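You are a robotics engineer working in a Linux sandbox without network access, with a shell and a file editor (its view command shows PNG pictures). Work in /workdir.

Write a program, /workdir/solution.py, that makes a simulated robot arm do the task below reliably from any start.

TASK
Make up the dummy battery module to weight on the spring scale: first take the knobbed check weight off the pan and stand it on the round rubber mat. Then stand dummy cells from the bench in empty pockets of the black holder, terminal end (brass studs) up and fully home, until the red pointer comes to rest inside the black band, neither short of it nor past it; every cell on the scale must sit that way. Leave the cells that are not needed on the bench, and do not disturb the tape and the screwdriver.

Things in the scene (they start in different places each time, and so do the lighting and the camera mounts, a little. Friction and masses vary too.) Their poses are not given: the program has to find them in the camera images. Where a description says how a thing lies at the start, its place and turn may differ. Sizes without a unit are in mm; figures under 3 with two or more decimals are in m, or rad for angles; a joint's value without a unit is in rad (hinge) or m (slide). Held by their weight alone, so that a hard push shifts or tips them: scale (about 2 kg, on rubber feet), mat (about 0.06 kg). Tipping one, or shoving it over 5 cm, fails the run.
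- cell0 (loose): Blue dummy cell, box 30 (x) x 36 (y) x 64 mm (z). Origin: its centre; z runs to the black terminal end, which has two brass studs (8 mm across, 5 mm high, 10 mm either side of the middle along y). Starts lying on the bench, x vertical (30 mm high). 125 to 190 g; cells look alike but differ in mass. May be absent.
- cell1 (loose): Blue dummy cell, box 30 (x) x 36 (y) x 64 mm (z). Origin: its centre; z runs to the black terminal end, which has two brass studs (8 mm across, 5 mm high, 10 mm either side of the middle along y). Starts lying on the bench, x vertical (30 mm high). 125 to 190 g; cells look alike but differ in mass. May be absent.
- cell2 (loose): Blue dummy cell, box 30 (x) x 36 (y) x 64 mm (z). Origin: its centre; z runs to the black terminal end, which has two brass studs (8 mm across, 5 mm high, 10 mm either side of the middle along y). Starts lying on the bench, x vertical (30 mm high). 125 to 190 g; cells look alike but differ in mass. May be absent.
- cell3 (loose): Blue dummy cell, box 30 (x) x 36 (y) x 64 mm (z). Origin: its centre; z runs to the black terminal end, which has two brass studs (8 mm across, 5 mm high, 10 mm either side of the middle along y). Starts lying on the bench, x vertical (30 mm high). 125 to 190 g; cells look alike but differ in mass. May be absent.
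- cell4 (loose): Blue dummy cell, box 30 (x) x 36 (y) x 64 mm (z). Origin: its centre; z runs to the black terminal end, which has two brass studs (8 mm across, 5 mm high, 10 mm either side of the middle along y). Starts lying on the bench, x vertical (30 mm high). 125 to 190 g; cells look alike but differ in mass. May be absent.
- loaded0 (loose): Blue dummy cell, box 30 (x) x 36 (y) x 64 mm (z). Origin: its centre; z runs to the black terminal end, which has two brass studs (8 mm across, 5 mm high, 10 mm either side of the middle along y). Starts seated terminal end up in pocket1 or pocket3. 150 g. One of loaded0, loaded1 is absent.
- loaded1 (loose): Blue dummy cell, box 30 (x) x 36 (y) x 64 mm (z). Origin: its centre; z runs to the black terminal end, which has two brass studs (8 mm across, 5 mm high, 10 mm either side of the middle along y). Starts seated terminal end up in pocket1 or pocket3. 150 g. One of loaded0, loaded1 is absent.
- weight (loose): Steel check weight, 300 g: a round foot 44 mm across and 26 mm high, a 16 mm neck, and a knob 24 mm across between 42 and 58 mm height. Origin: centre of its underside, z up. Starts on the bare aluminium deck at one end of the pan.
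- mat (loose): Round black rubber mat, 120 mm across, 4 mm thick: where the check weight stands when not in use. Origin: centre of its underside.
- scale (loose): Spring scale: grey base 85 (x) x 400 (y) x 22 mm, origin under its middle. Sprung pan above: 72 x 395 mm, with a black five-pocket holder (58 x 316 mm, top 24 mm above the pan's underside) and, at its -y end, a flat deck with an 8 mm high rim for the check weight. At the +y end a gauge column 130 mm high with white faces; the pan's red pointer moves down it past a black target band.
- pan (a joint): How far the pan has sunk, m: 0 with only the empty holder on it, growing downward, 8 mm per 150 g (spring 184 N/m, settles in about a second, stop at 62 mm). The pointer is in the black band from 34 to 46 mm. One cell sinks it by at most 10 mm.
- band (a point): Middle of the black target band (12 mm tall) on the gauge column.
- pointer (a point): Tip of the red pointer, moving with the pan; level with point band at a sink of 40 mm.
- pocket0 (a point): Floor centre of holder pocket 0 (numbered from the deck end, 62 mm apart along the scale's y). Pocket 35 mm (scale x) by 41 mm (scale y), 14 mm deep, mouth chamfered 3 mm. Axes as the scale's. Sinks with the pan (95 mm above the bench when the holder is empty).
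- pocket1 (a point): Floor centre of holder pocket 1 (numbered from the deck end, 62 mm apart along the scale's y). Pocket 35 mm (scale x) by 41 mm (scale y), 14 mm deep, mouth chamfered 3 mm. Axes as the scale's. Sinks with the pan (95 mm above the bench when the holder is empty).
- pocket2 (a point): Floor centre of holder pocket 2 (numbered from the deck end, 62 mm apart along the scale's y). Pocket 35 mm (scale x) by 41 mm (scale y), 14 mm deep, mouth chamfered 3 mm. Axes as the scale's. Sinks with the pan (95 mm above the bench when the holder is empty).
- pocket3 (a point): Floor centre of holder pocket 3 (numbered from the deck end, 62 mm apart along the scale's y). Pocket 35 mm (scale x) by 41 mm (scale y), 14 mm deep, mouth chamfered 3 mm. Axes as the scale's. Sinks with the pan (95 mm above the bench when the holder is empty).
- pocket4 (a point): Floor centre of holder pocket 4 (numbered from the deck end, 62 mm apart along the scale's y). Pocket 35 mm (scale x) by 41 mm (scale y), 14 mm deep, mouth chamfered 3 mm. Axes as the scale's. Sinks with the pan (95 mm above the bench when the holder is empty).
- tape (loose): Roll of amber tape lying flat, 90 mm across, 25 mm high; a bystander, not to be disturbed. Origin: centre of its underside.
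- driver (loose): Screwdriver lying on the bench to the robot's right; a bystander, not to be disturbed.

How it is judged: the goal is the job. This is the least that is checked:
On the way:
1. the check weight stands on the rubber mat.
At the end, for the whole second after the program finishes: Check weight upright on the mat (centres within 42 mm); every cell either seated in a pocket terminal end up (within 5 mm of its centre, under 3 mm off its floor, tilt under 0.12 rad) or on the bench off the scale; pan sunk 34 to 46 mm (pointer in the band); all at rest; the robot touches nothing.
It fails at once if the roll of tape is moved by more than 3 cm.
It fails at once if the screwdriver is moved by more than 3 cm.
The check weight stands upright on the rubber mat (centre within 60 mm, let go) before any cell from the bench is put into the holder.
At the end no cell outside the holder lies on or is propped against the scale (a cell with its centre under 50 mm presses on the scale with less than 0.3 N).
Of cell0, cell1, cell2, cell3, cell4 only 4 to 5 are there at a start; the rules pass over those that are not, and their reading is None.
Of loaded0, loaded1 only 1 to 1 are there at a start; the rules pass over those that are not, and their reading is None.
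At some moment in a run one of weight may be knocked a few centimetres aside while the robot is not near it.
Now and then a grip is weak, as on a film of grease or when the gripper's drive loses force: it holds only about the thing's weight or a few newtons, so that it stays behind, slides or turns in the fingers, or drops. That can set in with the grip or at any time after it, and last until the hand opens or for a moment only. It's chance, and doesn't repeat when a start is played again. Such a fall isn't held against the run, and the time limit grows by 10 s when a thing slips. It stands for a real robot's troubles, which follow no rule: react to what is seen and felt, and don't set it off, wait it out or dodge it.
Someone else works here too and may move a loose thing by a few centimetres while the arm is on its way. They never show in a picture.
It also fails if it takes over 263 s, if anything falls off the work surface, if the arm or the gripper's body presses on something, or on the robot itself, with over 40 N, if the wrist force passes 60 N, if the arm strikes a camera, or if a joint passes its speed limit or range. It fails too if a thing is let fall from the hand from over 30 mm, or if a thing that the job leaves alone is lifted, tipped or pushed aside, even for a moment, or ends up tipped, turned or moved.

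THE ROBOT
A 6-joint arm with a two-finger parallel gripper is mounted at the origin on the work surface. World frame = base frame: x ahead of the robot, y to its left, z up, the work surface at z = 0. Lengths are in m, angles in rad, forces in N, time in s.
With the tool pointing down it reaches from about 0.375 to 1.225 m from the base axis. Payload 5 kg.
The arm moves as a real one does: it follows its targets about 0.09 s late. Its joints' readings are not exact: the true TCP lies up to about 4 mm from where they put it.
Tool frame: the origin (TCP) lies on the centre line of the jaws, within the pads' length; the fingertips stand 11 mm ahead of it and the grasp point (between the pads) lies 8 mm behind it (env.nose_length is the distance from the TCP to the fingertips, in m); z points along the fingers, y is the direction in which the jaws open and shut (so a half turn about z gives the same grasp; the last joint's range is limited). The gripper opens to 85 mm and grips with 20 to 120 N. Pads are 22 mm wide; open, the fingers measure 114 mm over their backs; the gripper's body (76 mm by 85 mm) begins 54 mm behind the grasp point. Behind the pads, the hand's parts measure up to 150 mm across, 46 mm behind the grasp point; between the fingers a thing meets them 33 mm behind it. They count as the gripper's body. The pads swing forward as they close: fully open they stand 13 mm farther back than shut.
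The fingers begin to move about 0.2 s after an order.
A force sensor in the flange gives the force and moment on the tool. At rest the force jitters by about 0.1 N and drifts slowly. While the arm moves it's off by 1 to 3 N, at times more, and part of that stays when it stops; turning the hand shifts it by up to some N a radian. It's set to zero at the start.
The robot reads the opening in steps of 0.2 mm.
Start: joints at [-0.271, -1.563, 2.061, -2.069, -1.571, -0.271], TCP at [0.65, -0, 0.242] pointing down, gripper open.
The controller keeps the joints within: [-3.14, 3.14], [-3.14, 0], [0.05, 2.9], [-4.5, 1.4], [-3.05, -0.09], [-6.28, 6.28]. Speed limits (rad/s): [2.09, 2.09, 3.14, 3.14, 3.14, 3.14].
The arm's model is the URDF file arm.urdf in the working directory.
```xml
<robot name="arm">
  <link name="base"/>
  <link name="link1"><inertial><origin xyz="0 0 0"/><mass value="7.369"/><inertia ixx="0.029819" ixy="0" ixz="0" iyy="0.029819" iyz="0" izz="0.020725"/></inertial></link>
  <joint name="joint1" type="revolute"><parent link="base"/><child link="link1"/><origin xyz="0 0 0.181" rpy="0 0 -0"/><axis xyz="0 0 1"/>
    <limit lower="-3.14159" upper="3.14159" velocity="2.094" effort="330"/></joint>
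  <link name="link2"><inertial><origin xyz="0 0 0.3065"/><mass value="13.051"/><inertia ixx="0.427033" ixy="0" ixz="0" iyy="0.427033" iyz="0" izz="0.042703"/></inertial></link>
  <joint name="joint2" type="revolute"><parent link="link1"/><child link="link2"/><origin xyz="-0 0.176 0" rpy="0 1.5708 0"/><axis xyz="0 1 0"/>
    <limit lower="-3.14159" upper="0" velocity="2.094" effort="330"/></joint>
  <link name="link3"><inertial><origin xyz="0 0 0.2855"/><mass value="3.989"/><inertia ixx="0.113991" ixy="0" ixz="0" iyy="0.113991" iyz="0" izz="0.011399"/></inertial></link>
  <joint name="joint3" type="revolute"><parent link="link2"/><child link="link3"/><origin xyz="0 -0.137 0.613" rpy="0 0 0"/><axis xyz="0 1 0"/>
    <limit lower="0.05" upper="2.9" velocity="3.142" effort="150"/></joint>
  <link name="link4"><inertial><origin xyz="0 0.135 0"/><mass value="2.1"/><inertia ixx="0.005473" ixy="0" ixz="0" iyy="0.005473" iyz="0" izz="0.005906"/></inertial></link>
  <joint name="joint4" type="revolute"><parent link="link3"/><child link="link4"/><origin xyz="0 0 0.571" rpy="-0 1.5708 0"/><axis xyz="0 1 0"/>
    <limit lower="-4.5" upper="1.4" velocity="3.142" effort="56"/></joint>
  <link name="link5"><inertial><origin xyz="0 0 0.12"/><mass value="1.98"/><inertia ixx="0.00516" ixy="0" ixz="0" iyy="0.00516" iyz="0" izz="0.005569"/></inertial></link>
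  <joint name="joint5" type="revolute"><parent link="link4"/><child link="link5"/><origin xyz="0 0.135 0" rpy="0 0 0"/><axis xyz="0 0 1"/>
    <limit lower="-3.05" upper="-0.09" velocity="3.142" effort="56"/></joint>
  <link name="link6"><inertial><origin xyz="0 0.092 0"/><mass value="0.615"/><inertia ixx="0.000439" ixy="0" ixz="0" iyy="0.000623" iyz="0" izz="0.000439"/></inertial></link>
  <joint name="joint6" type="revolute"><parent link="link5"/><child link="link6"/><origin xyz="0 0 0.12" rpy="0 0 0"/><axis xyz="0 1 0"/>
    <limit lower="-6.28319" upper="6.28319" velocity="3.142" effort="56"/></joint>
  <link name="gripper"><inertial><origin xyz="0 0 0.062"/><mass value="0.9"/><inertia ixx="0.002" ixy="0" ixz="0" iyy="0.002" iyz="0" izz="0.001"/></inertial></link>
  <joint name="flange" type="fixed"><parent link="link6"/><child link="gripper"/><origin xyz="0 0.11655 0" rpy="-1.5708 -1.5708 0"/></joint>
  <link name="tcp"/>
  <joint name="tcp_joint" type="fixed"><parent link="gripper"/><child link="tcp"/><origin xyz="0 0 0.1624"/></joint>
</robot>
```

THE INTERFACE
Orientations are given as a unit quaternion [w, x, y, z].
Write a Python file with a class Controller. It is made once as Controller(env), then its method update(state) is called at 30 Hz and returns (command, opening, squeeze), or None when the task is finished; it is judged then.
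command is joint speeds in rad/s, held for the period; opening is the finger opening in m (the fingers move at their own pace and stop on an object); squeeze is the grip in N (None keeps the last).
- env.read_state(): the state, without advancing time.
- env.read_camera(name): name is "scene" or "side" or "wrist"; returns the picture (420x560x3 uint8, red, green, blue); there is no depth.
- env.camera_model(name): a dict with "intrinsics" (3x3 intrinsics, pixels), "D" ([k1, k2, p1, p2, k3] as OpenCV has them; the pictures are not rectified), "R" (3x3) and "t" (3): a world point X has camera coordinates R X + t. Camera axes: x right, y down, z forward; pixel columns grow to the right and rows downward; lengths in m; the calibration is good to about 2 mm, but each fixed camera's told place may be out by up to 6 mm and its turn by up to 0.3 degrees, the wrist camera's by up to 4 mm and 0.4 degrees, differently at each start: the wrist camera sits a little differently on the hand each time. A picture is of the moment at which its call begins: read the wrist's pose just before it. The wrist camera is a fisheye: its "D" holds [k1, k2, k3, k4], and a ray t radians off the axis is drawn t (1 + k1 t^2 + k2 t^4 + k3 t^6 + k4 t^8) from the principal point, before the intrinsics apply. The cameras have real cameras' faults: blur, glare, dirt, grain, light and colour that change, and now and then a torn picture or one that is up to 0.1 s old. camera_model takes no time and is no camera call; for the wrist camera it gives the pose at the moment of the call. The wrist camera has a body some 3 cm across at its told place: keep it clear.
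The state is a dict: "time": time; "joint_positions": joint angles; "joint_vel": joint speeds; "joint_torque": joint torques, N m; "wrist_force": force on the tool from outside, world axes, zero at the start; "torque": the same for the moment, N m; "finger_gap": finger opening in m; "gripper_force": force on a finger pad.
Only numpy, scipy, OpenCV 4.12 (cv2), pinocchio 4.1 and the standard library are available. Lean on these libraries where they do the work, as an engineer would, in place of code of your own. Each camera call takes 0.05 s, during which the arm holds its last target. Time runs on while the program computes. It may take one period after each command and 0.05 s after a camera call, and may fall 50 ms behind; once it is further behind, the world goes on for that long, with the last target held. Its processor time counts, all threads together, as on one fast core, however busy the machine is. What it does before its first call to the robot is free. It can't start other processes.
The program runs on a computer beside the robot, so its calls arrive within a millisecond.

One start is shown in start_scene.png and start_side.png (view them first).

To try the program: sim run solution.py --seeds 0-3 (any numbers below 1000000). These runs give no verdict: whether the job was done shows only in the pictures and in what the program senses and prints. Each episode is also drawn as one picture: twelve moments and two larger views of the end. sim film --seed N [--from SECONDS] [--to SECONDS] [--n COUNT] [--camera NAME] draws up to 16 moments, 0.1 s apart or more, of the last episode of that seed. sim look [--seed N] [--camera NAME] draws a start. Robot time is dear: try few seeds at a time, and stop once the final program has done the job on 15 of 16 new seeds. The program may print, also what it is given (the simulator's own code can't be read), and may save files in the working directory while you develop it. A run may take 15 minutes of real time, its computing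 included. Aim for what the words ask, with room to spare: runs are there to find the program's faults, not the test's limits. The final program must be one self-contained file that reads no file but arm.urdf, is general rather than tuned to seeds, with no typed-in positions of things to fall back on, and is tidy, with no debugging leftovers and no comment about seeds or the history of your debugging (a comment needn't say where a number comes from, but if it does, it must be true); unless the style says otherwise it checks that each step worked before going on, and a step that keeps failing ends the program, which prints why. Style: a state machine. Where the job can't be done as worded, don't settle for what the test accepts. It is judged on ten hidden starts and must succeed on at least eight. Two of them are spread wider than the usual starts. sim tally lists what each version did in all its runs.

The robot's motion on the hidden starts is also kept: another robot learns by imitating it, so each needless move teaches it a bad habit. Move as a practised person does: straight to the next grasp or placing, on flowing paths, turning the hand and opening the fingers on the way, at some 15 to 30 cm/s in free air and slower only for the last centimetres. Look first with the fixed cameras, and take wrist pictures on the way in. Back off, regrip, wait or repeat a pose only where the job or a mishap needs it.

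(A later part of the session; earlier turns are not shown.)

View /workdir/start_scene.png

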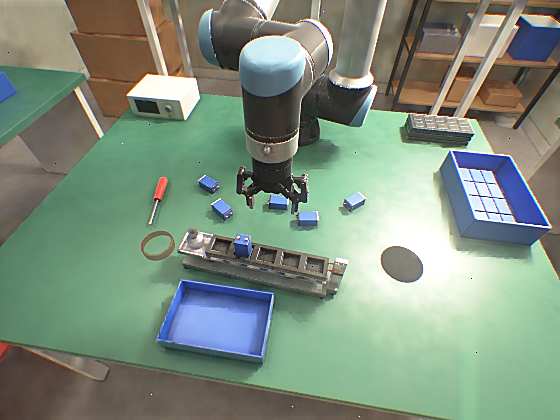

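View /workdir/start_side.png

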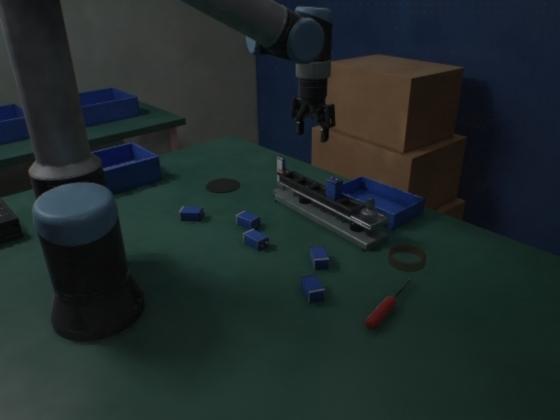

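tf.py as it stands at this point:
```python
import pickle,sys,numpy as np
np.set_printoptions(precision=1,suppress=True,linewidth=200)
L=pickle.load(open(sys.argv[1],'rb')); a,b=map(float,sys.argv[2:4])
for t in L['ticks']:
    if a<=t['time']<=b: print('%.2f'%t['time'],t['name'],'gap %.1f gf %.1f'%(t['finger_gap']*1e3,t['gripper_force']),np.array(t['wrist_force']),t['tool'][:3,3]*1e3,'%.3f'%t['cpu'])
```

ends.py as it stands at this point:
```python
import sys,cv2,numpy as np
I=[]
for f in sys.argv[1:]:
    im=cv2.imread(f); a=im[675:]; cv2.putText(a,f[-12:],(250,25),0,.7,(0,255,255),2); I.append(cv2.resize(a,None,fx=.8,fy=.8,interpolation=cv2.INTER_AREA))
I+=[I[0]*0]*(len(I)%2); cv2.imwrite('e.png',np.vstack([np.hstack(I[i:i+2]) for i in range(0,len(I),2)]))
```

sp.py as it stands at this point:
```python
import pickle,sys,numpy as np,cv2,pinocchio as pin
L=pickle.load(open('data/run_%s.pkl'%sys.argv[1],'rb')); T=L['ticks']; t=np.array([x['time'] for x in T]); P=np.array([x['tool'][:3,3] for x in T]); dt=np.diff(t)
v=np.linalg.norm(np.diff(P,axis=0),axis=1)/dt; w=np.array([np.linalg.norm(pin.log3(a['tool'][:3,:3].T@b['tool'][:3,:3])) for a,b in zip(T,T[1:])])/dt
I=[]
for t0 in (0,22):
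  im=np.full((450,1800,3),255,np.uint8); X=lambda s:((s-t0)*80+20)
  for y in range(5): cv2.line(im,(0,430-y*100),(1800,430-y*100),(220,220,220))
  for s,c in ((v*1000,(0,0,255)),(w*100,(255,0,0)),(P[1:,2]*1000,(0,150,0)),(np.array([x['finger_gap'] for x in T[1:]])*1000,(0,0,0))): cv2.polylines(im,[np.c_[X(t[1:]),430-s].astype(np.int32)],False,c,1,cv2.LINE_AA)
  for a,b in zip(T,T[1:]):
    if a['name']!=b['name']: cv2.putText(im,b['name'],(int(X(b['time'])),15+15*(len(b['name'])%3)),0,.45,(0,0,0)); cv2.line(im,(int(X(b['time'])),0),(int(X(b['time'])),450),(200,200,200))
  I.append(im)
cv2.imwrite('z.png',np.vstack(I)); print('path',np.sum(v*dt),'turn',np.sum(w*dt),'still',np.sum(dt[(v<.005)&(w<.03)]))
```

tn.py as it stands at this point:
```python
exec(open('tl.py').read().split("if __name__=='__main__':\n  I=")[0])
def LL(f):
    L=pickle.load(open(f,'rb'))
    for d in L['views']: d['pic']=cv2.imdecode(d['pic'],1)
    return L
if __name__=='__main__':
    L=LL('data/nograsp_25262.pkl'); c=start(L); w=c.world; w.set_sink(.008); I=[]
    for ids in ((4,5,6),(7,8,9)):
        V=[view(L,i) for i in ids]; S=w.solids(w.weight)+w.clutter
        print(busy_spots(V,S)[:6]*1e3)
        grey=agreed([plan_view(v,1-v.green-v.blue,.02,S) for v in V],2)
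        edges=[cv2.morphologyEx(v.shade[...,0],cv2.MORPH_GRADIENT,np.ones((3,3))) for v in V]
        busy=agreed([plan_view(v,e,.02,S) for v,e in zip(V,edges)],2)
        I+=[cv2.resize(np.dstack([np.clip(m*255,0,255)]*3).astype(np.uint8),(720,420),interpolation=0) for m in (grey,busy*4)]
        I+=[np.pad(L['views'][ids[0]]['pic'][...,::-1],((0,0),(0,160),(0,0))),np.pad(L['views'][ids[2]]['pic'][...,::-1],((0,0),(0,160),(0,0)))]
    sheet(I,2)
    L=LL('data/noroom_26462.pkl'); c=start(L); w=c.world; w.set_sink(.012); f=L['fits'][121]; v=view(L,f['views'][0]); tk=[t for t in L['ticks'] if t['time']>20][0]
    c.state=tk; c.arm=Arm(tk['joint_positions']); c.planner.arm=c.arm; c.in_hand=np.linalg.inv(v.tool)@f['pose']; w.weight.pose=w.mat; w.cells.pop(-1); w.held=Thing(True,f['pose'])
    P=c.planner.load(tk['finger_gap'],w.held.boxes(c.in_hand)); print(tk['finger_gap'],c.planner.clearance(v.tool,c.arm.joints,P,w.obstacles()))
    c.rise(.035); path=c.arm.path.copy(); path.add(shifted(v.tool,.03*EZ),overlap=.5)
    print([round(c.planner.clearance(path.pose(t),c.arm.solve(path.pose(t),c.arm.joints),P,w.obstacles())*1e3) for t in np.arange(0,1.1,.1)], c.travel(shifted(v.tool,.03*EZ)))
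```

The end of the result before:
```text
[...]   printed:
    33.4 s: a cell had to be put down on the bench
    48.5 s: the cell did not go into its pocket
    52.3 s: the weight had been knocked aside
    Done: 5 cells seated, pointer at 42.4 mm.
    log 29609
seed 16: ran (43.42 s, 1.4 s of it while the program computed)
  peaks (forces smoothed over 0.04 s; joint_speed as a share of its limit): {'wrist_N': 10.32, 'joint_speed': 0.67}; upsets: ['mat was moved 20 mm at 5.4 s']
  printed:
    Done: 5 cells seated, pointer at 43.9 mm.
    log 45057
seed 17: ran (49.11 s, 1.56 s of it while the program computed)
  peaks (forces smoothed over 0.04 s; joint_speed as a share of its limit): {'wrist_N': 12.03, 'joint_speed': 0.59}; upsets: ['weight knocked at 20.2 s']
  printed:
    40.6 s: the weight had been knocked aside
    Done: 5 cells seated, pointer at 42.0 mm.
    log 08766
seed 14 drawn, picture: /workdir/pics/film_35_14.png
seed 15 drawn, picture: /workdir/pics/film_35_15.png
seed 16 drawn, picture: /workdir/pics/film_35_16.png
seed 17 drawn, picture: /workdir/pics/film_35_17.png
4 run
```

```bash
cd /workdir && sed -n '/^ 2[6-9]\./,/^ 53/p' data/run_29609.txt | grep -v 'search_held\|scale_has' | cut -c1-140 | sed -n '1,12p;/^ 4[5-9]/,$p'; python3 tf.py data/run_29609.pkl 46.8 49 | awk 'NR%3==0';python3 ends.py pics/film_35_*; python3 sp.py 57138
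```

View /workdir/z.png

View /workdir/e.png

```text
 26.40 > carry seated [1, 0, 2] cells  
 28.13    fit#79 fit_cell/fit_held_cell [24] q=0.73 [590.3  96.4 131.7] d [ 0.6  0.  -0.7] 0.0deg 
 28.13    fit#80 fit_cell/fit_held_cell [24] q=0.71 [592.1  95.8 130.7] d [ 2.3 -0.5 -1.8] 2.0deg 
 28.13 > seat seated [1, 0, 2] cells  
 28.93    fit#83 fit_cell/fit_held_cell [26] q=0.65 [631.2  91.1 127. ] d [0.1 0.1 0.1] 0.1deg 
 28.93    fit#84 fit_cell/fit_held_cell [26] q=0.67 [633.9  90.3 125.8] d [ 2.8 -0.6 -1.2] 1.3deg 
 28.93    fit#141 fit_scale/sight_scale [26] q=0.55 [623.3  27.6   0.9] d [-0.  -1.8  0.2] 0.6deg sink 25.6
 29.71 > put_down seated [1, 0, 2] cells  
 31.44    fit#142 fit_cell/fit_held_cell [27] q=0.71 [471.3  80.   54.3] d [0.6 0.2 0.8] 0.1deg 
 31.44    fit#143 fit_cell/fit_held_cell [27] q=0.71 [471.3  79.6  53.9] d [ 0.6 -0.2  0.4] 1.7deg 
 33.39 ## 33.4 s: a cell had to be put down on the bench
 33.86    fit#144 fit_cell/follow [28] q=0.85 [469.6  75.5  14.6] d [-0.3 -4.5 -0.4] 0.0deg 
 46.29    fit#165 fit_cell/fit_held_cell [40] q=0.74 [598.2 151.  123.9] d [ 1.2 -0.2 -0.8] 0.0deg 
 46.29    fit#166 fit_cell/fit_held_cell [40] q=0.77 [598.2 151.  124. ] d [ 1.2 -0.2 -0.7] 0.8deg 
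 46.29 > seat seated [1, 0, 2, 3] cells  
 47.12    fit#169 fit_cell/fit_held_cell [42] q=0.58 [638.9 152.2 118.2] d [-0.1 -0.   0.1] 0.1deg 
 47.12    fit#170 fit_cell/fit_held_cell [42] q=0.66 [641.7 151.7 116.9] d [ 2.8 -0.6 -1.2] 0.8deg 
 47.12    fit#227 fit_scale/sight_scale [42] q=0.56 [623.1  28.3   1.4] d [-0.2 -1.   0.7] 0.5deg sink 34.6
 47.36    fit#228 fit_cell/fit_held_cell [43] q=0.69 [642.9 151.4 116.4] d [-0. -0.  0.] 0.2deg 
 47.36    fit#229 fit_cell/fit_held_cell [43] q=0.70 [642.7 151.4 116.3] d [-0.2 -0.  -0.1] 0.7deg 
 47.36    fit#230 fit_scale/sight_scale [43] q=0.56 [622.9  28.3   1.6] d [-0.4 -1.1  0.9] 0.5deg sink 34.7
 48.51    fit#231 fit_scale/sight_scale [44] q=0.51 [622.6  27.8   0.4] d [-0.8 -1.5 -0.3] 0.2deg sink 54.1
 48.51    fit#232 fit_scale/sight_scale [44] q=0.57 [621.8  27.6   0.7] d [-1.5 -1.8 -0. ] 0.3deg sink 54.9
 48.51    fit#233 fit_scale/sight_scale [44] q=0.58 [622.6  28.6   0.6] d [-0.8 -0.8 -0.1] 0.3deg sink 55.3
 48.51 ## 48.5 s: the cell did not go into its pocket
 48.51 > seat seated [1, 0, 2, 3] cells  
 49.49    fit#234 fit_cell/fit_held_cell [45] q=0.78 [639.9 151.4 124.4] d [ 0.  -0.   0.1] 0.1deg 
 49.49    fit#235 fit_cell/fit_held_cell [45] q=0.78 [640.  151.4 124.4] d [ 0.1 -0.   0.1] 0.4deg 
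 49.49    fit#236 fit_scale/sight_scale [45] q=0.56 [623.3  28.3   1.7] d [-0.1 -1.1  1. ] 0.4deg sink 35.1
 49.58    fit#237 fit_cell/fit_held_cell [46] q=0.78 [640.  151.4 124.3] d [ 0. -0. -0.] 0.1deg 
 49.58    fit#238 fit_cell/fit_held_cell [46] q=0.78 [640.1 151.4 124.3] d [ 0.1 -0.  -0. ] 0.2deg 
 49.58    fit#239 fit_scale/sight_scale [46] q=0.56 [623.   28.3   1.8] d [-0.4 -1.   1.1] 0.4deg sink 35.0
 50.73    fit#240 fit_scale/sight_scale [47] q=0.52 [623.9  28.7   0.1] d [ 0.6 -0.6 -0.6] 0.4deg sink 42.4
 50.73    fit#241 fit_scale/sight_scale [47] q=0.52 [622.8  28.5   0.8] d [-0.5 -0.9  0.1] 0.5deg sink 42.9
 50.73    fit#242 fit_scale/sight_scale [47] q=0.40 [624.3  28.5  -0.3] d [ 0.9 -0.9 -1. ] 0.5deg sink 66.3
 51.04 > weigh seated [1, 0, 2, 3] cells  
 51.27    fit#243 fit_scale/sight_scale [48] q=0.51 [624.4  29.   -0.2] d [ 1.  -0.4 -0.9] 0.3deg sink 41.9
 51.27    fit#244 fit_cell/weigh [48] q=0.61 [640.6 151.5  83.8] d [ 1.  -0.7 -0.9] 1.0deg 
 51.27    home 4 [ 1.1 -0.5 -0.9] tilt 0.8
 51.27 > choose seated [1, 0, 2, 3, 4] cells [((400, -291, 15), 0)] 
 51.27 > read_gauge seated [1, 0, 2, 3, 4] cells  
 51.99    fit#245 fit_scale/sight_scale [49] q=0.60 [623.3  28.8   1.3] d [-0.  -0.6  0.6] 0.2deg sink 42.0
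 51.99    pointer 42.5 fit 41.99
 52.08    fit#246 fit_scale/sight_scale [50] q=0.61 [623.8  28.7   1.4] d [ 0.4 -0.6  0.7] 0.3deg sink 42.2
 52.08    pointer 42.75 fit 42.23
 52.16    fit#247 fit_scale/sight_scale [51] q=0.61 [623.1  28.7   1.4] d [-0.2 -0.6  0.7] 0.2deg sink 42.1
 52.16    pointer 42.75 fit 42.07
 52.16 > choose seated [1, 0, 2, 3, 4] cells [((400, -291, 15), 0)] 
 52.16 > inspect seated [1, 0, 2, 3, 4] cells  
 52.27    fit#248 fit_scale/inspect [52, 53, 54] q=0.66 [623.8  29.    0.5] d [ 0.4 -0.3 -0.2] 0.3deg sink 41.6
 52.27    fit#249 fit_mat/find_weight_at_mat [52] q=0.83 [582.4 374.6   0. ] d [-3.1 -5.1  0. ] 0.0deg 
 52.27    fit#250 locate_weight/find_weight_at_mat [52] q=0.69 [532.2 364.2   3.8] d [-0.2 -0.3 -0.2] 0.0deg 
 52.27    fit#251 fit_mat/find_weight_at_mat [53] q=0.88 [586.1 378.8   0. ] d [ 0.6 -0.9  0. ] 0.0deg 
 52.27    fit#252 locate_weight/find_weight_at_mat [53] q=0.74 [538.1 369.1   4.5] d [-0.5  0.3  0.5] 0.0deg 
 52.27    fit#253 fit_mat/find_weight_at_mat [54] q=0.94 [587.  377.9   0. ] d [ 1.5 -1.8  0. ] 0.0deg 
 52.27    fit#254 locate_weight/find_weight_at_mat [54] q=0.00 [519.5 387.9   4. ] d [0. 0. 0.] 0.0deg 
 52.27 ## 52.3 s: the weight had been knocked aside
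 52.27 > choose seated [1, 0, 2, 3, 4] cells [((400, -291, 15), 0)] 
 52.55 > reach seated [1, 0, 2, 3, 4] cells  grasp 0.33 lean 0 open 54
 54.05    fit#255 locate_weight/follow [55] q=0.77 [537.2 369.8   3.9] d [ 0.6  0.7 -0.5] 0.0deg 
 54.80 > grip seated [1, 0, 2, 3, 4] cells  
 55.30 > put_down seated [1, 0, 2, 3, 4] cells  
 56.20    fit#256 fit_held_weight/measure_held [56] q=0.73 [582.9 378.2  41.7] d [-0.5 -0.1 -0.4] 0.0deg 
 56.20    fit#257 fit_held_weight/measure_held [56] q=0.69 [583.9 378.1  39.3] d [ 0.5 -0.2  3.2] 0.0deg 
 56.20    fit#258 fit_held_weight/measure_held [56] q=0.61 [586.  377.9  33.7] d [ 2.5 -0.3  3.5] 0.0deg 
 56.20    fit#259 fit_held_weight/measure_held [56] q=0.58 [588.1 378.3  25.6] d [4.7 0.1 1.4] 0.0deg 
 56.20    fit#260 fit_mat/put_down [56] q=0.94 [586.6 379.    0. ] d [0.4 0.2 0. ] 0.0deg 
 58.02    fit#261 locate_weight/follow [57] q=0.80 [585.7 378.9   4.5] d [-0.6 -0.   0.5] 0.0deg 
 58.02 > choose seated [1, 0, 2, 3, 4] cells [((400, -291, 15), 0)] 
 58.02 > inspect seated [1, 0, 2, 3, 4] cells  
 58.77    fit#262 fit_scale/inspect [58, 59, 60] q=0.67 [624.7  29.4   0.7] d [1.3 0.  0. ] 0.7deg sink 40.9
 58.77    fit#263 fit_mat/find_weight_at_mat [58] q=0.93 [586.9 378.9   0. ] d [ 0.3 -0.1  0. ] 0.0deg 
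 58.77    fit#264 locate_weight/find_weight_at_mat [58] q=0.80 [586.7 378.9   3.8] d [-0.2 -0.1 -0.2] 0.0deg 
 58.77    fit#265 fit_mat/find_weight_at_mat [59] q=0.97 [586.  378.7   0. ] d [-0.5 -0.3  0. ] 0.0deg 
 58.77    fit#266 locate_weight/find_weight_at_mat [59] q=0.72 [583.8 380.7   3.5] d [ 0.3 -0.6 -0.5] 0.0deg 
 58.77    fit#267 fit_mat/find_weight_at_mat [60] q=0.87 [586.  377.1   0. ] d [-0.6 -1.9  0. ] 0.0deg 
 58.77    fit#268 locate_weight/find_weight_at_mat [60] q=0.63 [583.8 376.9   4. ] d [ 0.3 -0.2 -0. ] 0.0deg 
 58.77 ## Done: 5 cells seated, pointer at 42.4 mm.
46.89 seat gap 35.1 gf 50.0 [-0.4 -2.5 -1.7] [627.5 153.7 131.6] 0.000
46.99 seat gap 35.1 gf 50.0 [-1.3 -2.7 -1.6] [630.3 153.4 131. ] 0.000
47.09 seat gap 35.1 gf 50.0 [-1.7 -2.2 -1.8] [630.9 153.3 130.9] 0.000
47.44 seat gap 35.1 gf 50.0 [-1.9 -2.3 -2.1] [630.9 153.3 130.9] 0.000
47.54 seat gap 35.1 gf 50.0 [-1.5 -2.5 -1.8] [630.7 153.4 131.1] 0.000
47.64 seat gap 35.1 gf 50.0 [-1.1 -2.9 -1.3] [629.8 153.5 131.5] 0.000
47.74 seat gap 35.1 gf 50.0 [-1.6 -2.6 -1.3] [628.2 153.7 131. ] 0.000
47.84 seat gap 35.1 gf 50.0 [-1.  -2.6 -1. ] [627.3 153.8 128.2] 0.000
47.94 seat gap 35.1 gf 50.0 [-1.3 -1.8 -1.5] [627.2 153.8 123.4] 0.000
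48.04 seat gap 35.1 gf 50.2 [-1.5 -2.6 -0. ] [627.2 153.8 117.6] 0.000
48.14 seat gap 35.1 gf 50.2 [-2.1 -2.   1.7] [627.2 153.8 111.3] 0.000
48.24 seat gap 35.1 gf 50.2 [-1.3 -2.7  1.5] [627.3 153.8 105.9] 0.000
48.34 seat gap 35.1 gf 50.2 [-1.  -2.4  0.9] [627.3 153.8 101.7] 0.000
48.44 seat gap 35.1 gf 50.2 [-1.6 -2.2  1.6] [627.3 153.8  99.5] 0.000
48.59 seat gap 35.1 gf 50.2 [-1.8 -2.7  2.5] [627.3 153.8  98.9] 0.000
48.69 seat gap 35.1 gf 50.2 [-1.7 -2.2  1.5] [627.3 153.8  99.1] 0.000
48.79 seat gap 35.1 gf 50.2 [-1.6 -2.   0.6] [627.3 153.8 101.1] 0.000
48.89 seat gap 35.1 gf 50.2 [-1.6 -2.6 -1.2] [627.2 153.8 106.2] 0.000
48.99 seat gap 35.1 gf 50.1 [-1.1 -1.8 -3. ] [627.2 153.8 114.1] 0.000
path 3.6713805339679118 turn 15.561533196325469 still 7.617099999999988
```

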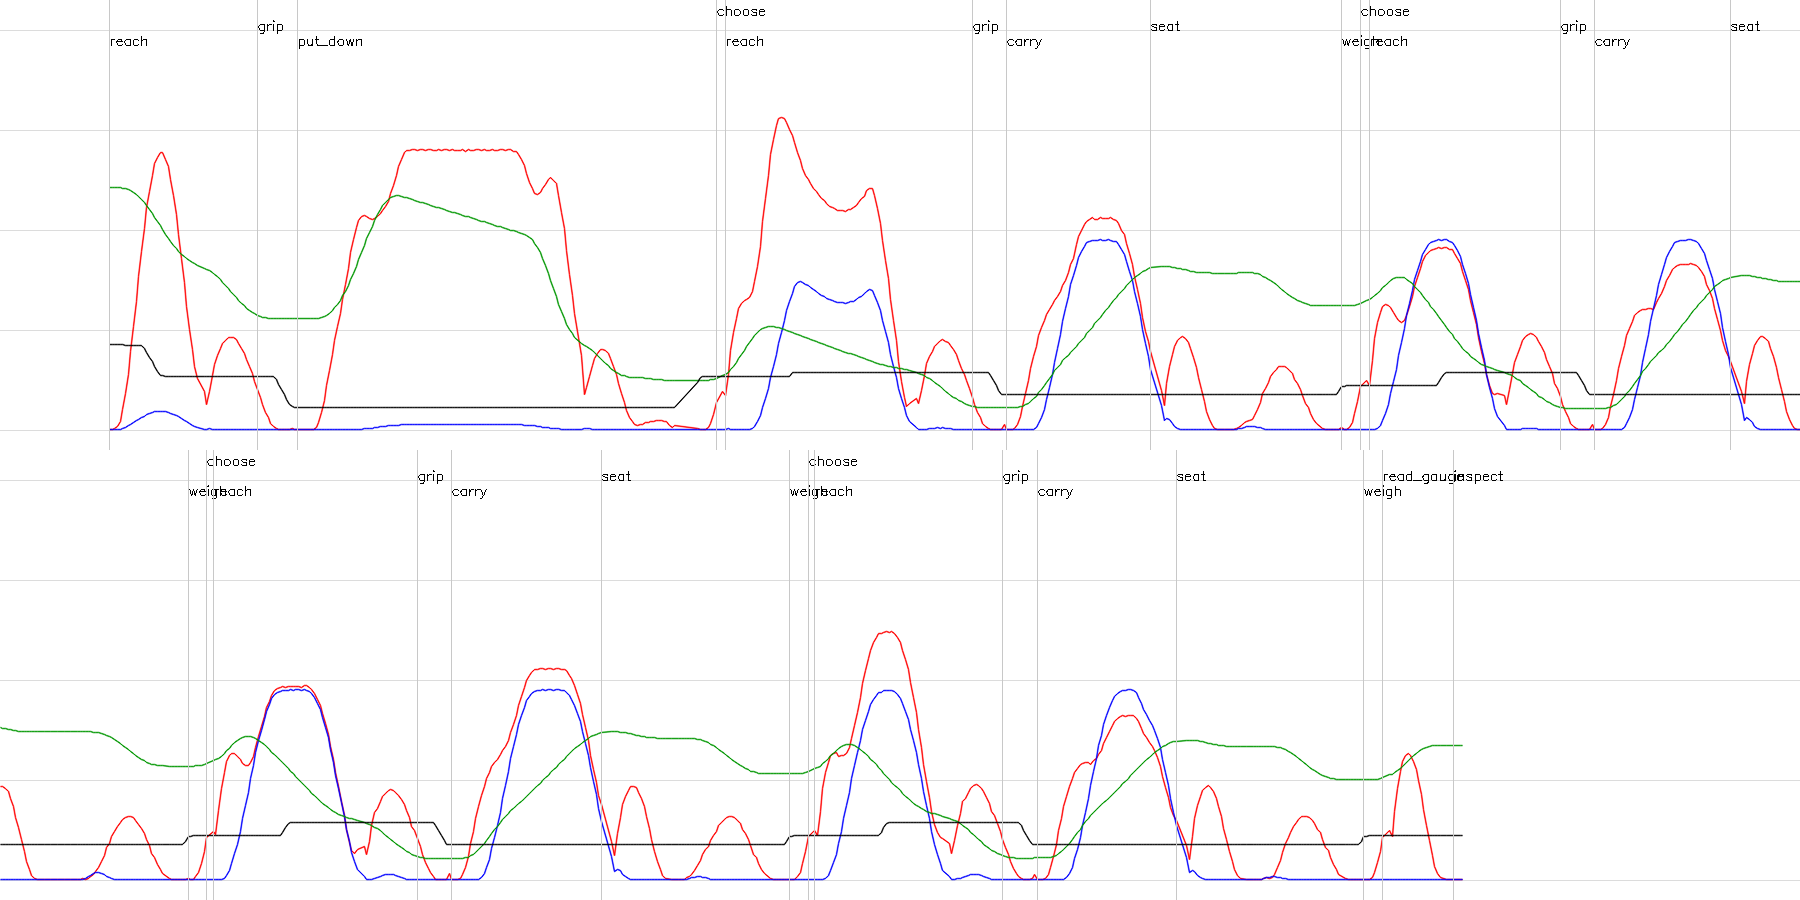

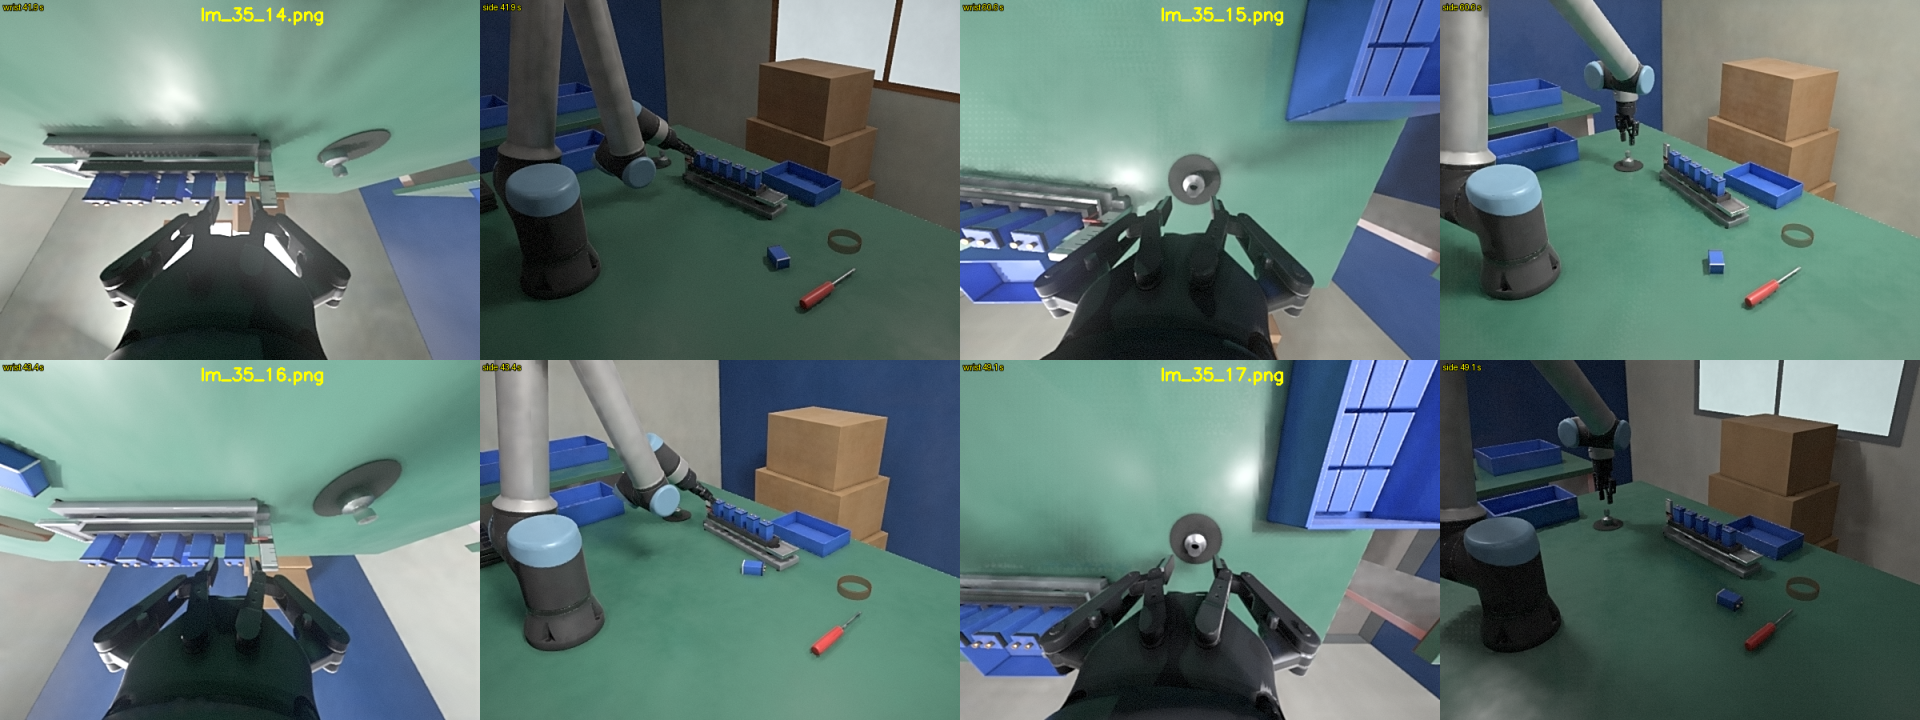

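```bash
cd /workdir && cp data/run_29609.pkl data/held_29609.pkl; cat > th4.py <<'E'
exec(open('tn.py').read().split("if __name__=='__main__':\n    L=LL")[0])
L=LL('data/held_29609.pkl'); I=[]
for n in (79,83,169,234):
    f=L['fits'][n]; v=view(L,f['views'][0]); ax=v.tool[:3,:3]; T=f['p0']; sl=freedom((3,1,3),(.5,4,.5),axes=ax)
    R=[fit_cell([v],T,freedom([.4]*3,[.4]*3,axes=ax)),fit_cell([v],T,sl),search_held(v,T,sl)]
    for r in R:
        print(n,round(r.quality,2),round(held_merit(v,r),1),(np.linalg.inv(v.tool)@r.pose)[:3,3]*1e3,round(angle_between(r.pose,T)/DEG,1)); P=r.pose
        g=apply(P,cell_edges(v.eye_in(P))); I.append(draw(v,g[v.shows(g.mean(1),[cell_box(P),*stud_boxes(P,3.2)])],size=(330,480),pad=22))
sheet(I,6)
E
python3 th4.py
```

View /workdir/z.png

```text
79 0.71 14.3 [ 7.03  0.09 12.45] 0.1
79 0.72 14.8 [ 7.   0.  13.5] 1.1
79 0.76 15.9 [ 6.96 -0.45 16.52] 6.0
83 0.65 12.5 [ 6.85  0.19 13.03] 0.1
83 0.66 13.0 [ 6.52 -0.19 16.01] 1.2
83 0.8 14.0 [ 8.31 -0.88 16.4 ] 26.9
169 0.59 10.7 [ 6.71 -0.13 13.51] 0.1
169 0.66 13.1 [ 6.33 -0.37 16.58] 0.8
169 0.69 14.0 [ 6.13 -0.52 17.86] 2.7
234 0.78 16.7 [ 6.01 -0.57 17.85] 0.1
234 0.78 16.7 [ 5.98 -0.59 17.92] 0.3
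234 0.78 16.8 [ 6.   -0.6  17.99] 0.7
```

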